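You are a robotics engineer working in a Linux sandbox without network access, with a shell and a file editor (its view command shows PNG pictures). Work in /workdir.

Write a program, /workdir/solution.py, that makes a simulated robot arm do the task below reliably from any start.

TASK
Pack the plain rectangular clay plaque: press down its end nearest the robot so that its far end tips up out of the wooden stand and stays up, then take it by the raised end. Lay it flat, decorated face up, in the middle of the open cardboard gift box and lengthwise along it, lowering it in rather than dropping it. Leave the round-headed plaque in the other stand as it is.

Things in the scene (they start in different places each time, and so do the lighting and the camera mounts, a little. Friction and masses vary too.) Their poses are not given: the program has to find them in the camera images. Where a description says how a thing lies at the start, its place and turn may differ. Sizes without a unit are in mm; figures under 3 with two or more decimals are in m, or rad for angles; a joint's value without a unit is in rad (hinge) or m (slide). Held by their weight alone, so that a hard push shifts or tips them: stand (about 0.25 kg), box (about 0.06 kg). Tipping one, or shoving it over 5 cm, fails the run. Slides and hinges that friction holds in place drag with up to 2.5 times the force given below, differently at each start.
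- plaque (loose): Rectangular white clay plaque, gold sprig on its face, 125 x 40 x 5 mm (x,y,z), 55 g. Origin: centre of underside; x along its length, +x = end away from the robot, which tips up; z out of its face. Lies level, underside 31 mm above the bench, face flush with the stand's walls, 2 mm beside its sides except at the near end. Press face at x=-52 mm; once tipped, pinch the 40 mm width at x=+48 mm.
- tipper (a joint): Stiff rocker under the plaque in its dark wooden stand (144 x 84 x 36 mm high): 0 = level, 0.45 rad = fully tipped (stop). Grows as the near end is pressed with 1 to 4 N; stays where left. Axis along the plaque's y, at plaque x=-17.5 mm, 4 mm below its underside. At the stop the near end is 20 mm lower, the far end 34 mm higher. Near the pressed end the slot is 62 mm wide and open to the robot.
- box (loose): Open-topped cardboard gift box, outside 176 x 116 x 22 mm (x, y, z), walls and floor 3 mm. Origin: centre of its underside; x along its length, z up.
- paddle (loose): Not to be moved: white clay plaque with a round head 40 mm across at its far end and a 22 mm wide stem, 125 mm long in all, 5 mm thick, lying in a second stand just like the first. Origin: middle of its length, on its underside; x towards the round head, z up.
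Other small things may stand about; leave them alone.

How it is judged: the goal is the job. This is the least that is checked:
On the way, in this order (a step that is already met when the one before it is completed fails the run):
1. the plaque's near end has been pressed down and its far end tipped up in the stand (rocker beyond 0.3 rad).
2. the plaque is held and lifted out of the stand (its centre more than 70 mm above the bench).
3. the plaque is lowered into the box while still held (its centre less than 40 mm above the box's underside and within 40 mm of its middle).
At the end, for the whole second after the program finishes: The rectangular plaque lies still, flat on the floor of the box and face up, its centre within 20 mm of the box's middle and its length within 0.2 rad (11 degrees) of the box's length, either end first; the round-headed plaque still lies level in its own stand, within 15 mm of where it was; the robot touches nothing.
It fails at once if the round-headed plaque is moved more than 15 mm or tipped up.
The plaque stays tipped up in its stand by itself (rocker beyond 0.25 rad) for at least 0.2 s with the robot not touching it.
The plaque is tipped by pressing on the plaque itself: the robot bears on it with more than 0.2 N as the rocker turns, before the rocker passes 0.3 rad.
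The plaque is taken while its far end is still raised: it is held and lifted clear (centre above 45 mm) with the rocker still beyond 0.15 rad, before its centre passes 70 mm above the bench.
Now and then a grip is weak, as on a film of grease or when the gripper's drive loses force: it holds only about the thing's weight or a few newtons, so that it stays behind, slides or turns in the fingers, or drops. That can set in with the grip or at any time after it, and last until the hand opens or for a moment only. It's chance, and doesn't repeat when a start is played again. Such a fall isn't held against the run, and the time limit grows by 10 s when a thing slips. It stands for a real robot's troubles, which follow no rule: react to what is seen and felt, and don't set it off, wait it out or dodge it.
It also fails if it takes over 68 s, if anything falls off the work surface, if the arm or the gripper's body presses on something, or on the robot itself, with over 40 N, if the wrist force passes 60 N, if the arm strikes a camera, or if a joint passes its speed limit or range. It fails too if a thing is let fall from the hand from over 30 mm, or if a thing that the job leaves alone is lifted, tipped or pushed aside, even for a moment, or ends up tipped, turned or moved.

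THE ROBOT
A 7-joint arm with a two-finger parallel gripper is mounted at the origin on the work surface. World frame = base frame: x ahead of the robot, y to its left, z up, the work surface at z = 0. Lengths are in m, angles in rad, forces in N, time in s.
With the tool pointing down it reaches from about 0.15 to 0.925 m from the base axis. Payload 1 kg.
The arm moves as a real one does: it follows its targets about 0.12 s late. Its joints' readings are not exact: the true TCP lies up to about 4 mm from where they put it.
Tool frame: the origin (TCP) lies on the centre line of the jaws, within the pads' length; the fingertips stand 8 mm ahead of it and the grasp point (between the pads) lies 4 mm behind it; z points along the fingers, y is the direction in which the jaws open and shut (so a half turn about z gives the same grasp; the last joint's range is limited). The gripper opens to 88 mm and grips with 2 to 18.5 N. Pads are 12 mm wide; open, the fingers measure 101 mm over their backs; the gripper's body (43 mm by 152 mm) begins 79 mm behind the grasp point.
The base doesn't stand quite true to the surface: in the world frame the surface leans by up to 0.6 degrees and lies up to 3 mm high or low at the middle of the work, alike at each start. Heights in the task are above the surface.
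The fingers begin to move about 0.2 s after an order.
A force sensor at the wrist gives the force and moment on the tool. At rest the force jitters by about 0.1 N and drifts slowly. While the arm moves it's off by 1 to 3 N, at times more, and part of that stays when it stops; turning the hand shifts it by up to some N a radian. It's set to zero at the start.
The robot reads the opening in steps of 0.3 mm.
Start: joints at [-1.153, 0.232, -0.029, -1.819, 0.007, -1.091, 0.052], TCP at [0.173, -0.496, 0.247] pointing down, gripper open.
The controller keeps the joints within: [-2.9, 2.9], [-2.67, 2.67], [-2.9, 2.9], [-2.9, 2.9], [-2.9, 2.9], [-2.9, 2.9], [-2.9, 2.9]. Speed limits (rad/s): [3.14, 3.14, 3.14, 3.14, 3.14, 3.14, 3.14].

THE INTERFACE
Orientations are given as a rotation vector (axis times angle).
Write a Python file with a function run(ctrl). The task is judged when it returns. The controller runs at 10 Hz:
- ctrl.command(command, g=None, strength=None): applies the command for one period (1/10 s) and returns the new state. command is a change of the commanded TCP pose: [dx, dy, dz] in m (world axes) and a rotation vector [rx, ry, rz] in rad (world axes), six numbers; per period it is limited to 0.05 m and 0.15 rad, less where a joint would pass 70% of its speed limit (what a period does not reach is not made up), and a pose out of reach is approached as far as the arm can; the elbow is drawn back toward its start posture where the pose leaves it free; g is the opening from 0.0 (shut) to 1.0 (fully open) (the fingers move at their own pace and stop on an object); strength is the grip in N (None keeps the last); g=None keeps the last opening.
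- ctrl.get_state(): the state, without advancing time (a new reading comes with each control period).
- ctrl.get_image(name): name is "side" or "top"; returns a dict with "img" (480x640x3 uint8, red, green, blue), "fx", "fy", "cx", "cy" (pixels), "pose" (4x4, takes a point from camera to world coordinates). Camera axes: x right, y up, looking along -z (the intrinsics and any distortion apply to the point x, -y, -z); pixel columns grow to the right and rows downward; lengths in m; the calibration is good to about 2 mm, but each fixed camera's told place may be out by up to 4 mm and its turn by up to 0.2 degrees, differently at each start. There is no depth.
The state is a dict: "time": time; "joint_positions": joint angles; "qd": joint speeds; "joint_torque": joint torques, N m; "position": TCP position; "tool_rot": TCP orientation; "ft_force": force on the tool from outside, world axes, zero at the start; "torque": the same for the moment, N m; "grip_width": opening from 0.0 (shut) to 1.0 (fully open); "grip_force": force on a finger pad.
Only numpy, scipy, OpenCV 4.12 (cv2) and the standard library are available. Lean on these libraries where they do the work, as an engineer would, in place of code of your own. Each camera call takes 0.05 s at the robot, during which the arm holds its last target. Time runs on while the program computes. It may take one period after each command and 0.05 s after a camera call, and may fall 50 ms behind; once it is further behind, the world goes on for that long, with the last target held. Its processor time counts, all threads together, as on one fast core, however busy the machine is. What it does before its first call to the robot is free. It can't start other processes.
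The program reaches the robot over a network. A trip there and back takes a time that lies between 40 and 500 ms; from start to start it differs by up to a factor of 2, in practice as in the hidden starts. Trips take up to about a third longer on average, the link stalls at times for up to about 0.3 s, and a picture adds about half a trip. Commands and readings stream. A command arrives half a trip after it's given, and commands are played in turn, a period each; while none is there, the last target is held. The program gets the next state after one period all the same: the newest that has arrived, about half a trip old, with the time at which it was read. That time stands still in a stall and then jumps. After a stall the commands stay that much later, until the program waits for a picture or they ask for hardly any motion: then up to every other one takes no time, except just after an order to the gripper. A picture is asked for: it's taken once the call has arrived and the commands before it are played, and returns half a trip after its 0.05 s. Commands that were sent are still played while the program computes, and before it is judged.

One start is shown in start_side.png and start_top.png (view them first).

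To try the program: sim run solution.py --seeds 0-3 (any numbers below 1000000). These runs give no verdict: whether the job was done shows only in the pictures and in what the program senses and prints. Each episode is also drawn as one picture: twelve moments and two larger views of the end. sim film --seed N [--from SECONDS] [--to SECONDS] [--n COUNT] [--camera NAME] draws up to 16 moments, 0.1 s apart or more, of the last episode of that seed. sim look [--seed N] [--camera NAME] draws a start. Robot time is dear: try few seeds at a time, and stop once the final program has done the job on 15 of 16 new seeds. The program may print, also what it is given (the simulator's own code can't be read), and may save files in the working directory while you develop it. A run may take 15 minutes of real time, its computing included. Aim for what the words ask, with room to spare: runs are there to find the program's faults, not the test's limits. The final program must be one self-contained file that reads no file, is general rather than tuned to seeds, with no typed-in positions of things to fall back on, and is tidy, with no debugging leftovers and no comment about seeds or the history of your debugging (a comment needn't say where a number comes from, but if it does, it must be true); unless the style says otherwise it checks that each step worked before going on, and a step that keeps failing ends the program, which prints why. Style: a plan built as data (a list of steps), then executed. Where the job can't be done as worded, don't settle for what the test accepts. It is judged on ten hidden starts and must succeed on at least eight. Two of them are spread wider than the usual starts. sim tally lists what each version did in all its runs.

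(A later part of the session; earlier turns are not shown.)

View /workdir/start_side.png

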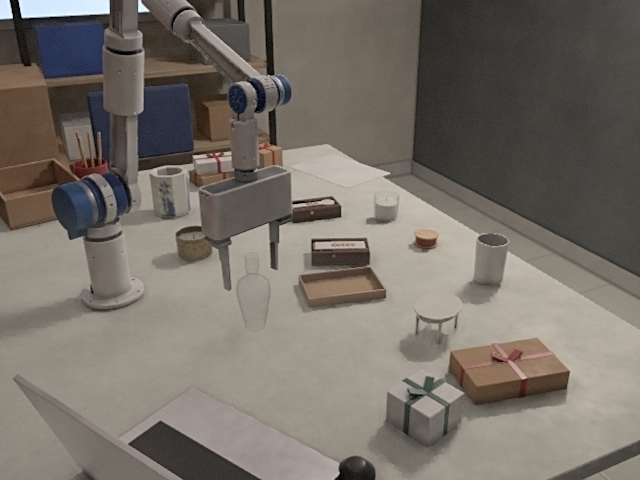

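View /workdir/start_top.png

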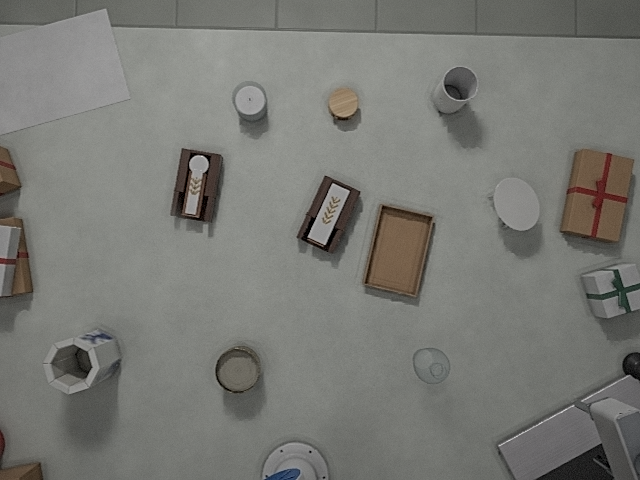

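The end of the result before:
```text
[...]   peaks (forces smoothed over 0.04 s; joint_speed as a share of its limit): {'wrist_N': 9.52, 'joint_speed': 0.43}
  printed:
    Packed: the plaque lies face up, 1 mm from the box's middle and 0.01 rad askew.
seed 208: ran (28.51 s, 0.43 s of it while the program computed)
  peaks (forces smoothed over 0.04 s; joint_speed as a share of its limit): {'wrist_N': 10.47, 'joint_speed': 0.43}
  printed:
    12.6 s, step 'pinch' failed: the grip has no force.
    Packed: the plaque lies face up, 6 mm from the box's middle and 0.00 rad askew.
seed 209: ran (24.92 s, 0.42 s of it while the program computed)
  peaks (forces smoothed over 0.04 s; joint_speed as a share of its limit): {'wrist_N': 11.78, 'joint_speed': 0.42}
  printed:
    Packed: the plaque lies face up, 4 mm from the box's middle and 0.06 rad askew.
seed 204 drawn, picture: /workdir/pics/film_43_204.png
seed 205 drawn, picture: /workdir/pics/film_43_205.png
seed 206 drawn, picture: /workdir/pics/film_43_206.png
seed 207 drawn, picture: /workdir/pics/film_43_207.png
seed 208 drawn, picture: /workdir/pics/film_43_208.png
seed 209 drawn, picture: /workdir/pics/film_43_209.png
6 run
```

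```bash
cd /workdir; sim run solution.py --seeds 210-215; mkdir -p dev/st; for s in $(seq 200 215); do f=$(sim look --seed $s --camera top | sed 's/picture: //'); mv $f dev/st/$s.png; done; cat > dev/cmp.py <<'E'
import cv2,numpy as np,glob,os,sys
for k,rng in enumerate((range(200,208),range(208,216))):
    T=[]
    for s in rng:
        e=cv2.imread(max(glob.glob(f'pics/film_*_{s}.png'),key=os.path.getmtime))[675:1125,:600]
        a=cv2.resize(cv2.imread(f'dev/st/{s}.png'),(600,450),interpolation=cv2.INTER_AREA)
        d=np.clip(128+2*(cv2.GaussianBlur(e,(0,0),1).astype(int)-cv2.GaussianBlur(a,(0,0),1)),0,255).astype(np.uint8)
        t=np.hstack([e[50:400,50:530],d[50:400,50:530]]).copy();cv2.putText(t,str(s),(3,20),0,.7,(0,255,255));T.append(t)
    cv2.imwrite(f'cmp{k}.png',np.vstack([np.hstack(T[i:i+2]) for i in range(0,8,2)]))
E
python3 dev/cmp.py
```

View /workdir/cmp0.png

View /workdir/cmp1.png

```text
seed 210: ran (25.72 s, 0.53 s of it while the program computed)
  peaks (forces smoothed over 0.04 s; joint_speed as a share of its limit): {'wrist_N': 9.85, 'joint_speed': 0.33}
  printed:
    Packed: the plaque lies face up, 7 mm from the box's middle and 0.04 rad askew.
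seed 211: ran (26.78 s, 0.5 s of it while the program computed)
  peaks (forces smoothed over 0.04 s; joint_speed as a share of its limit): {'wrist_N': 10.64, 'joint_speed': 0.41}
  printed:
    Packed: the plaque lies face up, 3 mm from the box's middle and 0.04 rad askew.
seed 212: ran (24.92 s, 0.45 s of it while the program computed)
  peaks (forces smoothed over 0.04 s; joint_speed as a share of its limit): {'wrist_N': 10.48, 'joint_speed': 0.37}
  printed:
    Packed: the plaque lies face up, 3 mm from the box's middle and 0.00 rad askew.
seed 213: ran (24.82 s, 0.46 s of it while the program computed)
  peaks (forces smoothed over 0.04 s; joint_speed as a share of its limit): {'wrist_N': 12.1, 'joint_speed': 0.42}
  printed:
    Packed: the plaque lies face up, 1 mm from the box's middle and 0.00 rad askew.
seed 214: ran (26.06 s, 0.43 s of it while the program computed)
  peaks (forces smoothed over 0.04 s; joint_speed as a share of its limit): {'wrist_N': 11.62, 'joint_speed': 0.42}
  printed:
    Packed: the plaque lies face up, 4 mm from the box's middle and 0.02 rad askew.
seed 215: ran (25.96 s, 0.51 s of it while the program computed)
  peaks (forces smoothed over 0.04 s; joint_speed as a share of its limit): {'wrist_N': 10.09, 'joint_speed': 0.41}
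  printed:
    Packed: the plaque lies face up, 3 mm from the box's middle and 0.01 rad askew.
seed 210 drawn, picture: /workdir/pics/film_49_210.png
seed 211 drawn, picture: /workdir/pics/film_49_211.png
seed 212 drawn, picture: /workdir/pics/film_49_212.png
seed 213 drawn, picture: /workdir/pics/film_49_213.png
seed 214 drawn, picture: /workdir/pics/film_49_214.png
seed 215 drawn, picture: /workdir/pics/film_49_215.png
6 run
```

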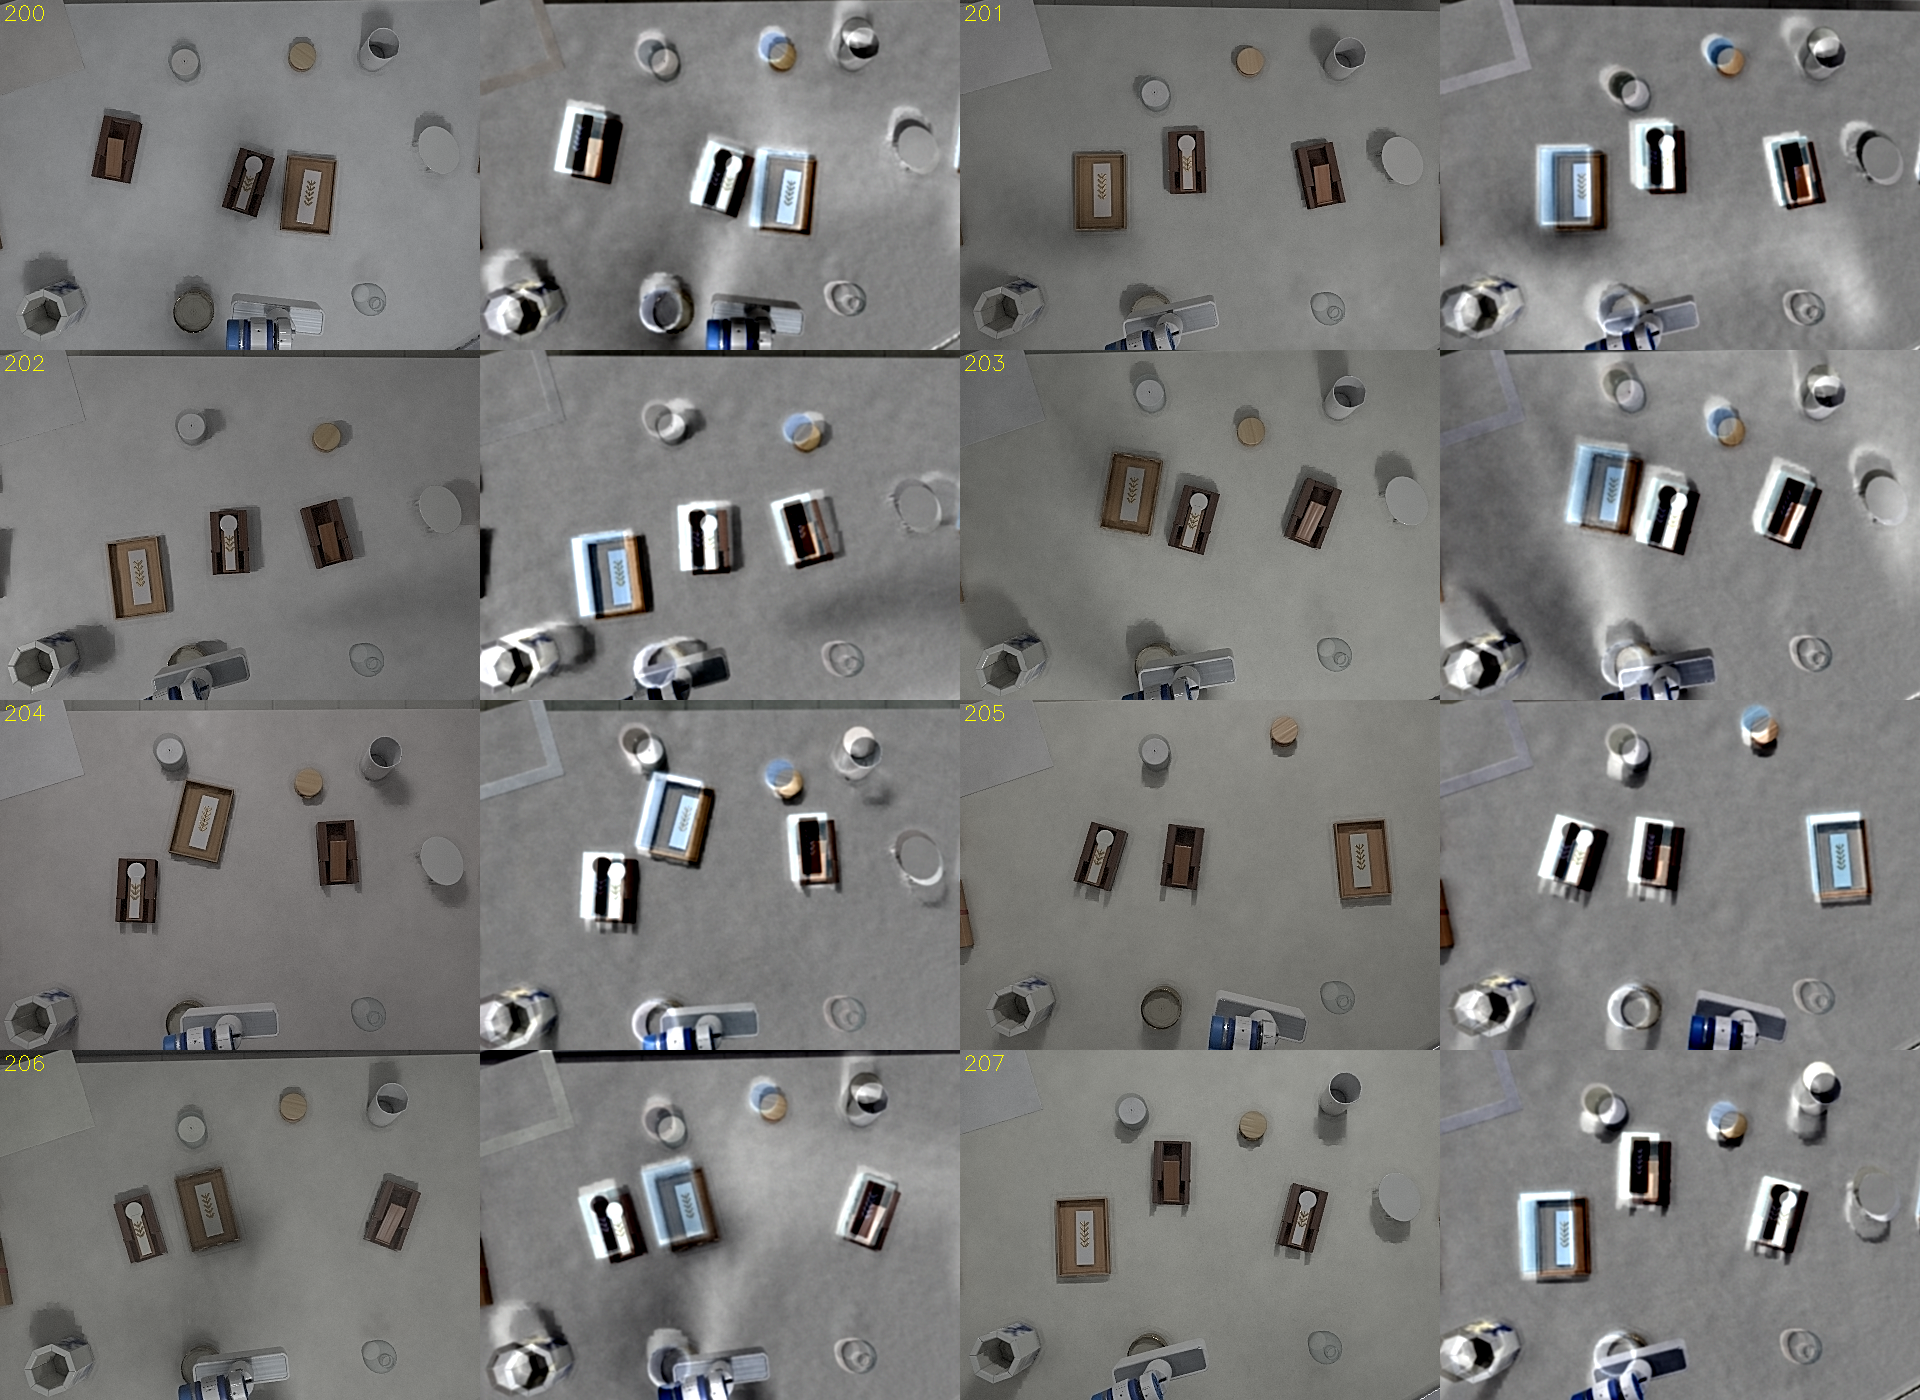

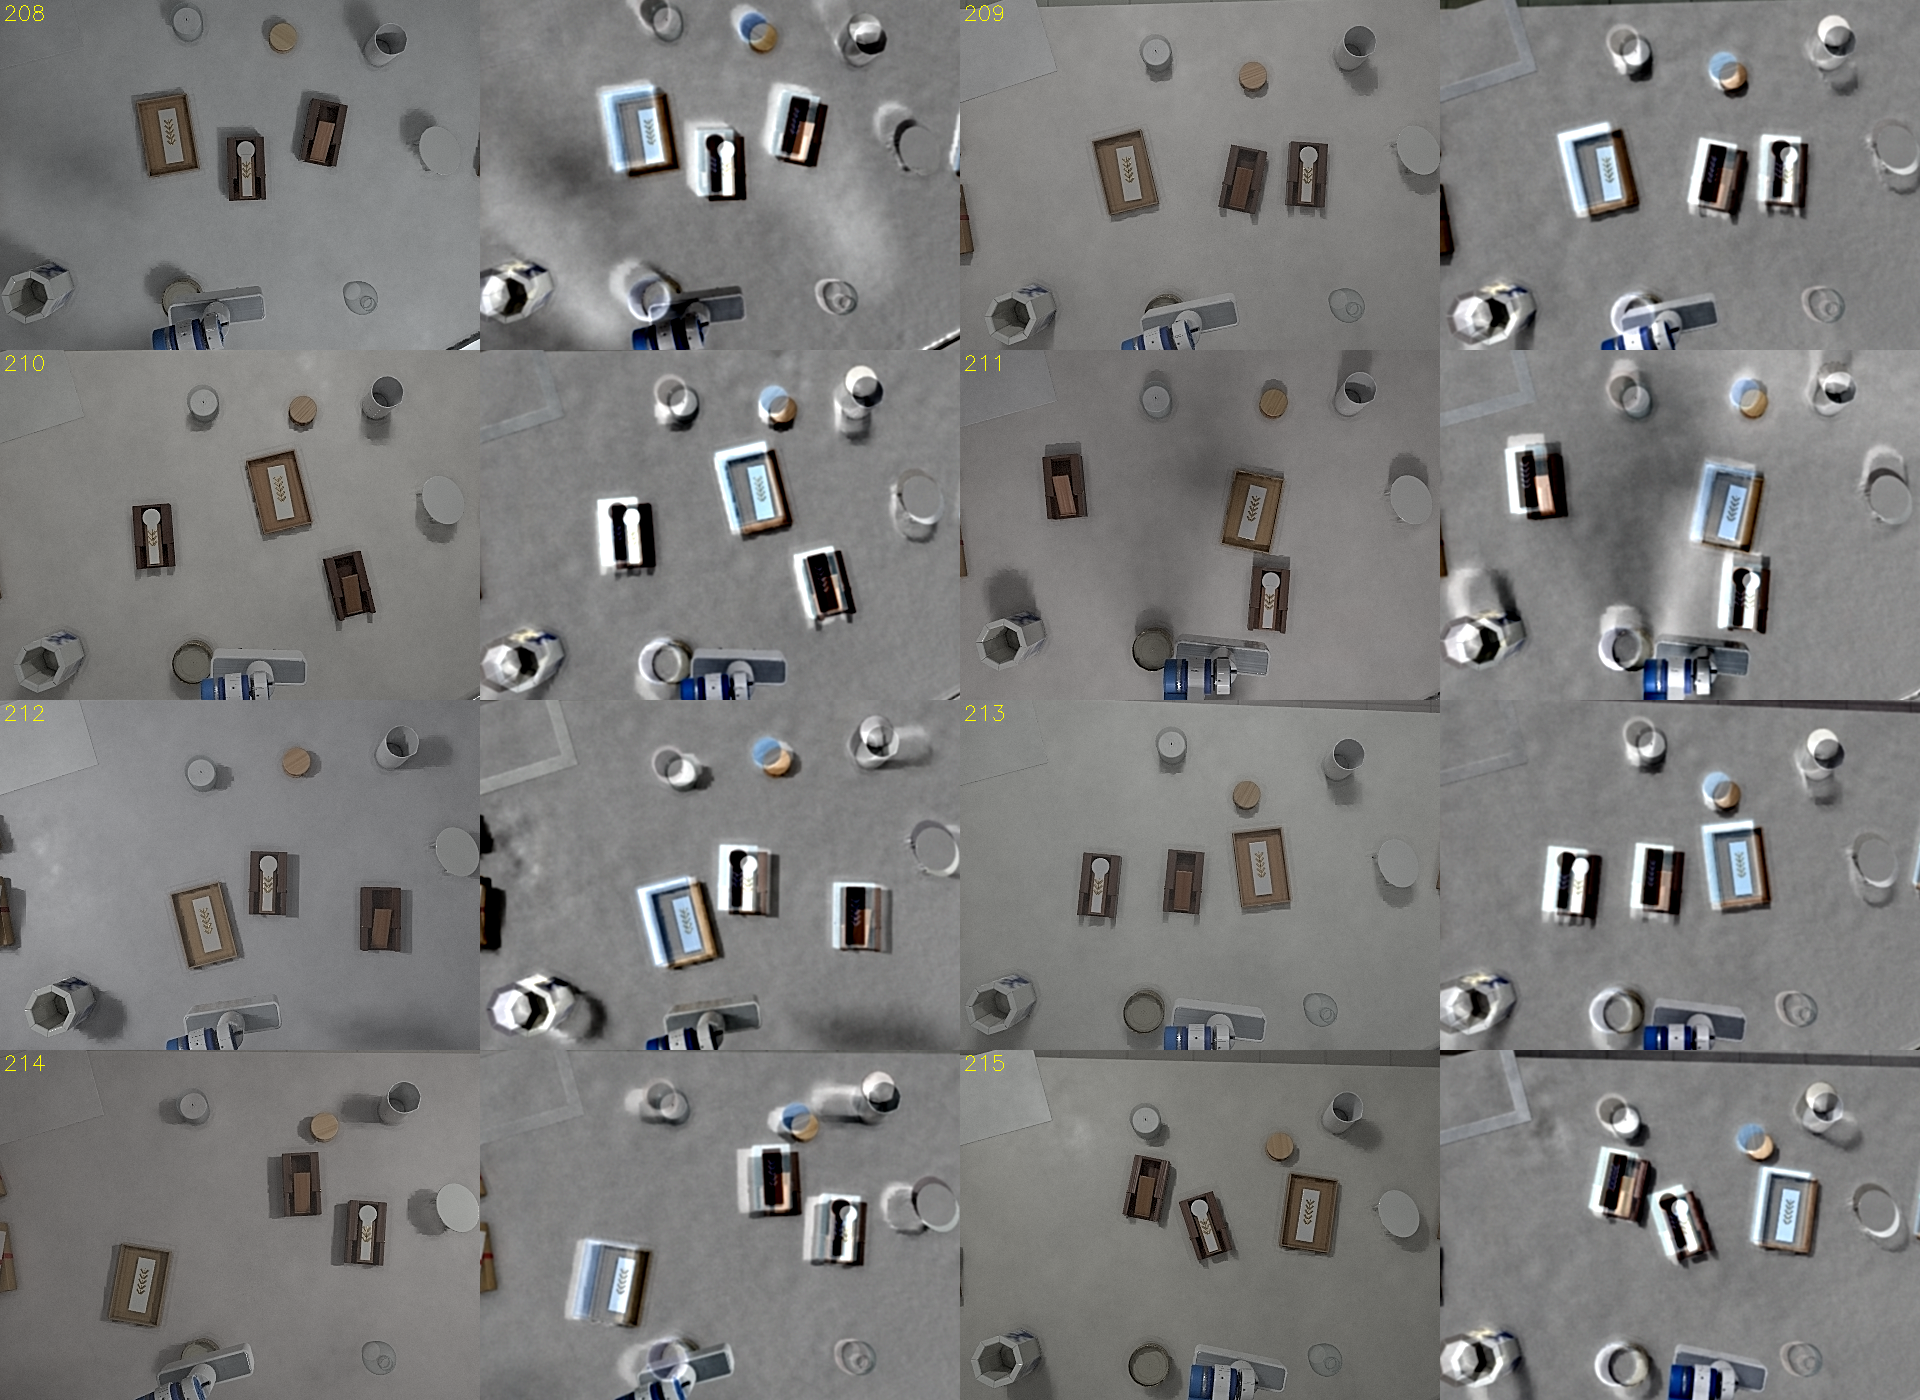

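```bash
cd /workdir; cat > dev/cmp.py <<'E'
import cv2,numpy as np,glob,os,sys
T=[]
sift=cv2.SIFT_create(contrastThreshold=0.01)
for s in range(200,216):
    e=cv2.imread(max(glob.glob(f'pics/film_*_{s}.png'),key=os.path.getmtime))[675:1125,:600]
    a=cv2.imread(f'dev/st/{s}.png')
    (ka,da),(ke,de)=[sift.detectAndCompute(cv2.cvtColor(i,6),None) for i in (a,e)]
    m=[x for x,y in cv2.BFMatcher().knnMatch(da,de,k=2) if x.distance<.7*y.distance]
    M,_=cv2.estimateAffinePartial2D(np.float32([ka[x.queryIdx].pt for x in m]),np.float32([ke[x.trainIdx].pt for x in m]),ransacReprojThreshold=.7)
    a=cv2.warpAffine(a,M,(600,450))
    d=np.clip(128+2*(cv2.GaussianBlur(e,(0,0),1).astype(int)-cv2.GaussianBlur(a,(0,0),1)),0,255).astype(np.uint8)[50:420,50:530].copy()
    cv2.putText(d,str(s),(3,20),0,.7,(0,255,255));T.append(d)
cv2.imwrite('m.png',np.vstack([np.hstack(T[i:i+4]) for i in range(0,16,4)]))
E
python3 dev/cmp.py; sim tally | tail -40; grep -n -i "dbg\|seed\|open(" solution.py
```

View /workdir/m.png

```text
versions 1-18: 22 runs
version 19, dev/run_p.py: 1 runs, on seeds 8; peak wrist force 18 N, highest fall 25 mm, largest shift of a thing to be left alone 0 mm
version 20, dev/run_r.py: 1 runs, on seeds 12; peak wrist force 17 N, highest fall 17 mm, largest shift of a thing to be left alone 0 mm
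version 21, dev/run_s.py: 1 runs, on seeds 8; peak wrist force 11 N, highest fall 54 mm, largest shift of a thing to be left alone 0 mm
version 22, dev/run_t.py: 1 runs, on seeds 14; peak wrist force 12 N, highest fall 42 mm, largest shift of a thing to be left alone 0 mm
version 23, dev/run_u.py: 1 runs, on seeds 5; peak wrist force 14 N, highest fall 24 mm, largest shift of a thing to be left alone 0 mm
version 24, dev/run_x.py: 1 runs, on seeds 5; peak wrist force 18 N, highest fall 24 mm, largest shift of a thing to be left alone 0 mm
version 25, dev/run_v.py: 1 runs, on seeds 8; peak wrist force 20 N, highest fall 64 mm, largest shift of a thing to be left alone 0 mm
version 26, dev/run_w.py: 1 runs, on seeds 14; peak wrist force 17 N, highest fall 34 mm, largest shift of a thing to be left alone 0 mm
version 27, dev/run_z.py: 1 runs, on seeds 13; peak wrist force 10 N, highest fall 0 mm, largest shift of a thing to be left alone 0 mm
version 28, dev/run_aa.py: 1 runs, on seeds 15; peak wrist force 10 N, highest fall 0 mm, largest shift of a thing to be left alone 0 mm
version 29, dev/run_y.py: 1 runs, on seeds 8; peak wrist force 12 N, highest fall 64 mm, largest shift of a thing to be left alone 0 mm
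version 30, solution.py as it stands: 16 runs, on seeds 200-215; peak wrist force 12 N, highest fall 1 mm, largest shift of a thing to be left alone 0 mm
```

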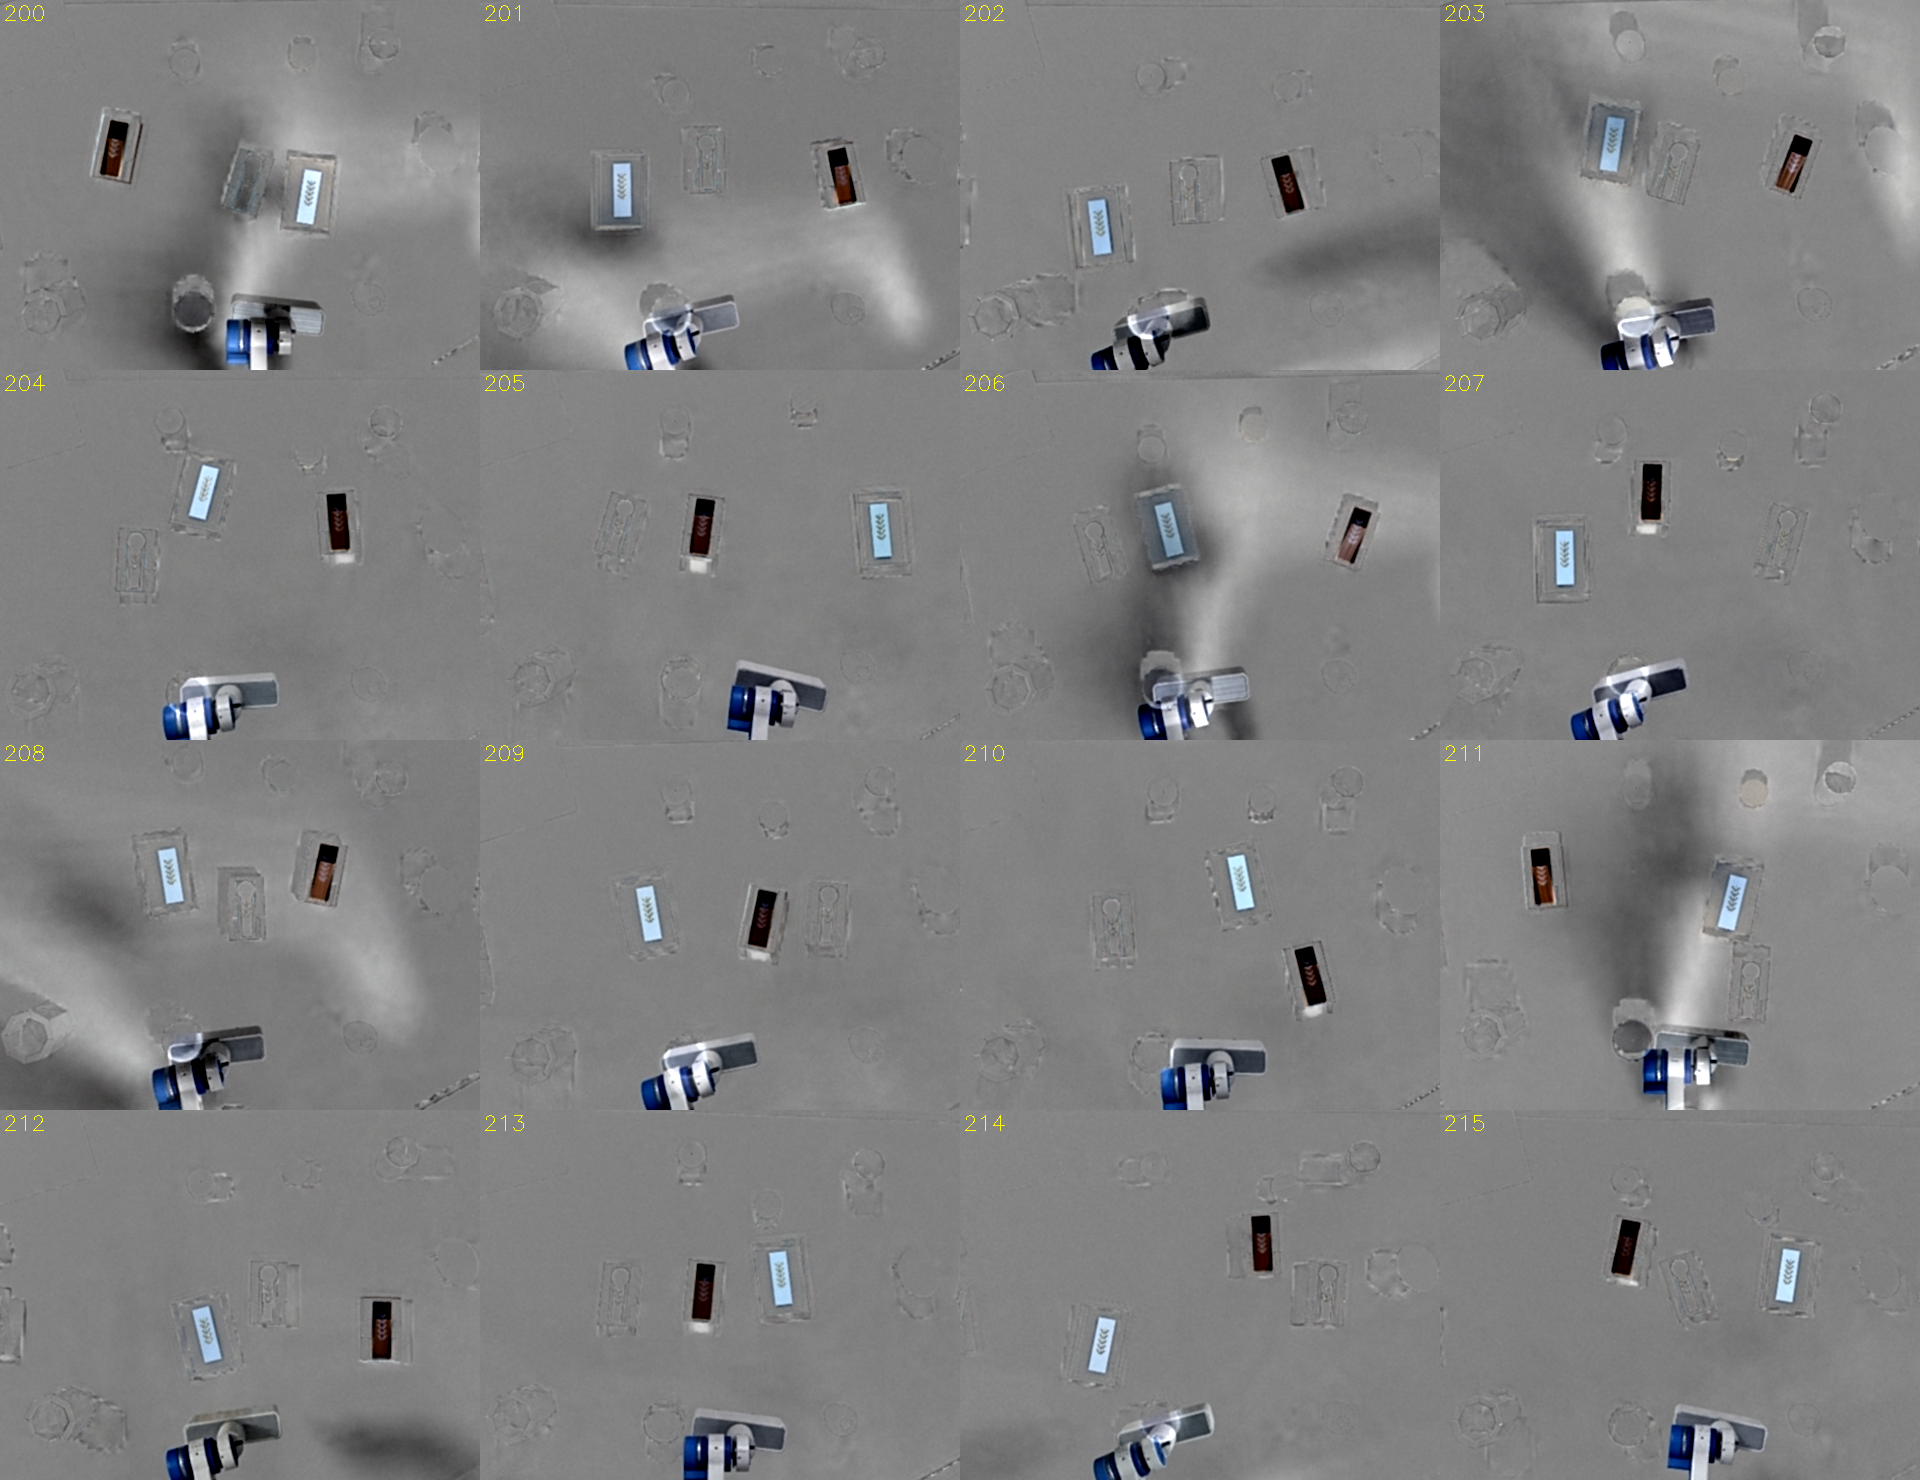

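```bash
cd /workdir && python3 -m py_compile solution.py && wc -l solution.py && grep -nE "DBG|seed|open\(|imwrite|imread" solution.py; sim tally | tail -60
```

```text
788 solution.py
versions 1-18: 22 runs
version 19, dev/run_p.py: 1 runs, on seeds 8; peak wrist force 18 N, highest fall 25 mm, largest shift of a thing to be left alone 0 mm
version 20, dev/run_r.py: 1 runs, on seeds 12; peak wrist force 17 N, highest fall 17 mm, largest shift of a thing to be left alone 0 mm
version 21, dev/run_s.py: 1 runs, on seeds 8; peak wrist force 11 N, highest fall 54 mm, largest shift of a thing to be left alone 0 mm
version 22, dev/run_t.py: 1 runs, on seeds 14; peak wrist force 12 N, highest fall 42 mm, largest shift of a thing to be left alone 0 mm
version 23, dev/run_u.py: 1 runs, on seeds 5; peak wrist force 14 N, highest fall 24 mm, largest shift of a thing to be left alone 0 mm
version 24, dev/run_x.py: 1 runs, on seeds 5; peak wrist force 18 N, highest fall 24 mm, largest shift of a thing to be left alone 0 mm
version 25, dev/run_v.py: 1 runs, on seeds 8; peak wrist force 20 N, highest fall 64 mm, largest shift of a thing to be left alone 0 mm
version 26, dev/run_w.py: 1 runs, on seeds 14; peak wrist force 17 N, highest fall 34 mm, largest shift of a thing to be left alone 0 mm
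version 27, dev/run_z.py: 1 runs, on seeds 13; peak wrist force 10 N, highest fall 0 mm, largest shift of a thing to be left alone 0 mm
version 28, dev/run_aa.py: 1 runs, on seeds 15; peak wrist force 10 N, highest fall 0 mm, largest shift of a thing to be left alone 0 mm
version 29, dev/run_y.py: 1 runs, on seeds 8; peak wrist force 12 N, highest fall 64 mm, largest shift of a thing to be left alone 0 mm
version 30, solution.py as it stands: 16 runs, on seeds 200-215; peak wrist force 12 N, highest fall 1 mm, largest shift of a thing to be left alone 0 mm
```

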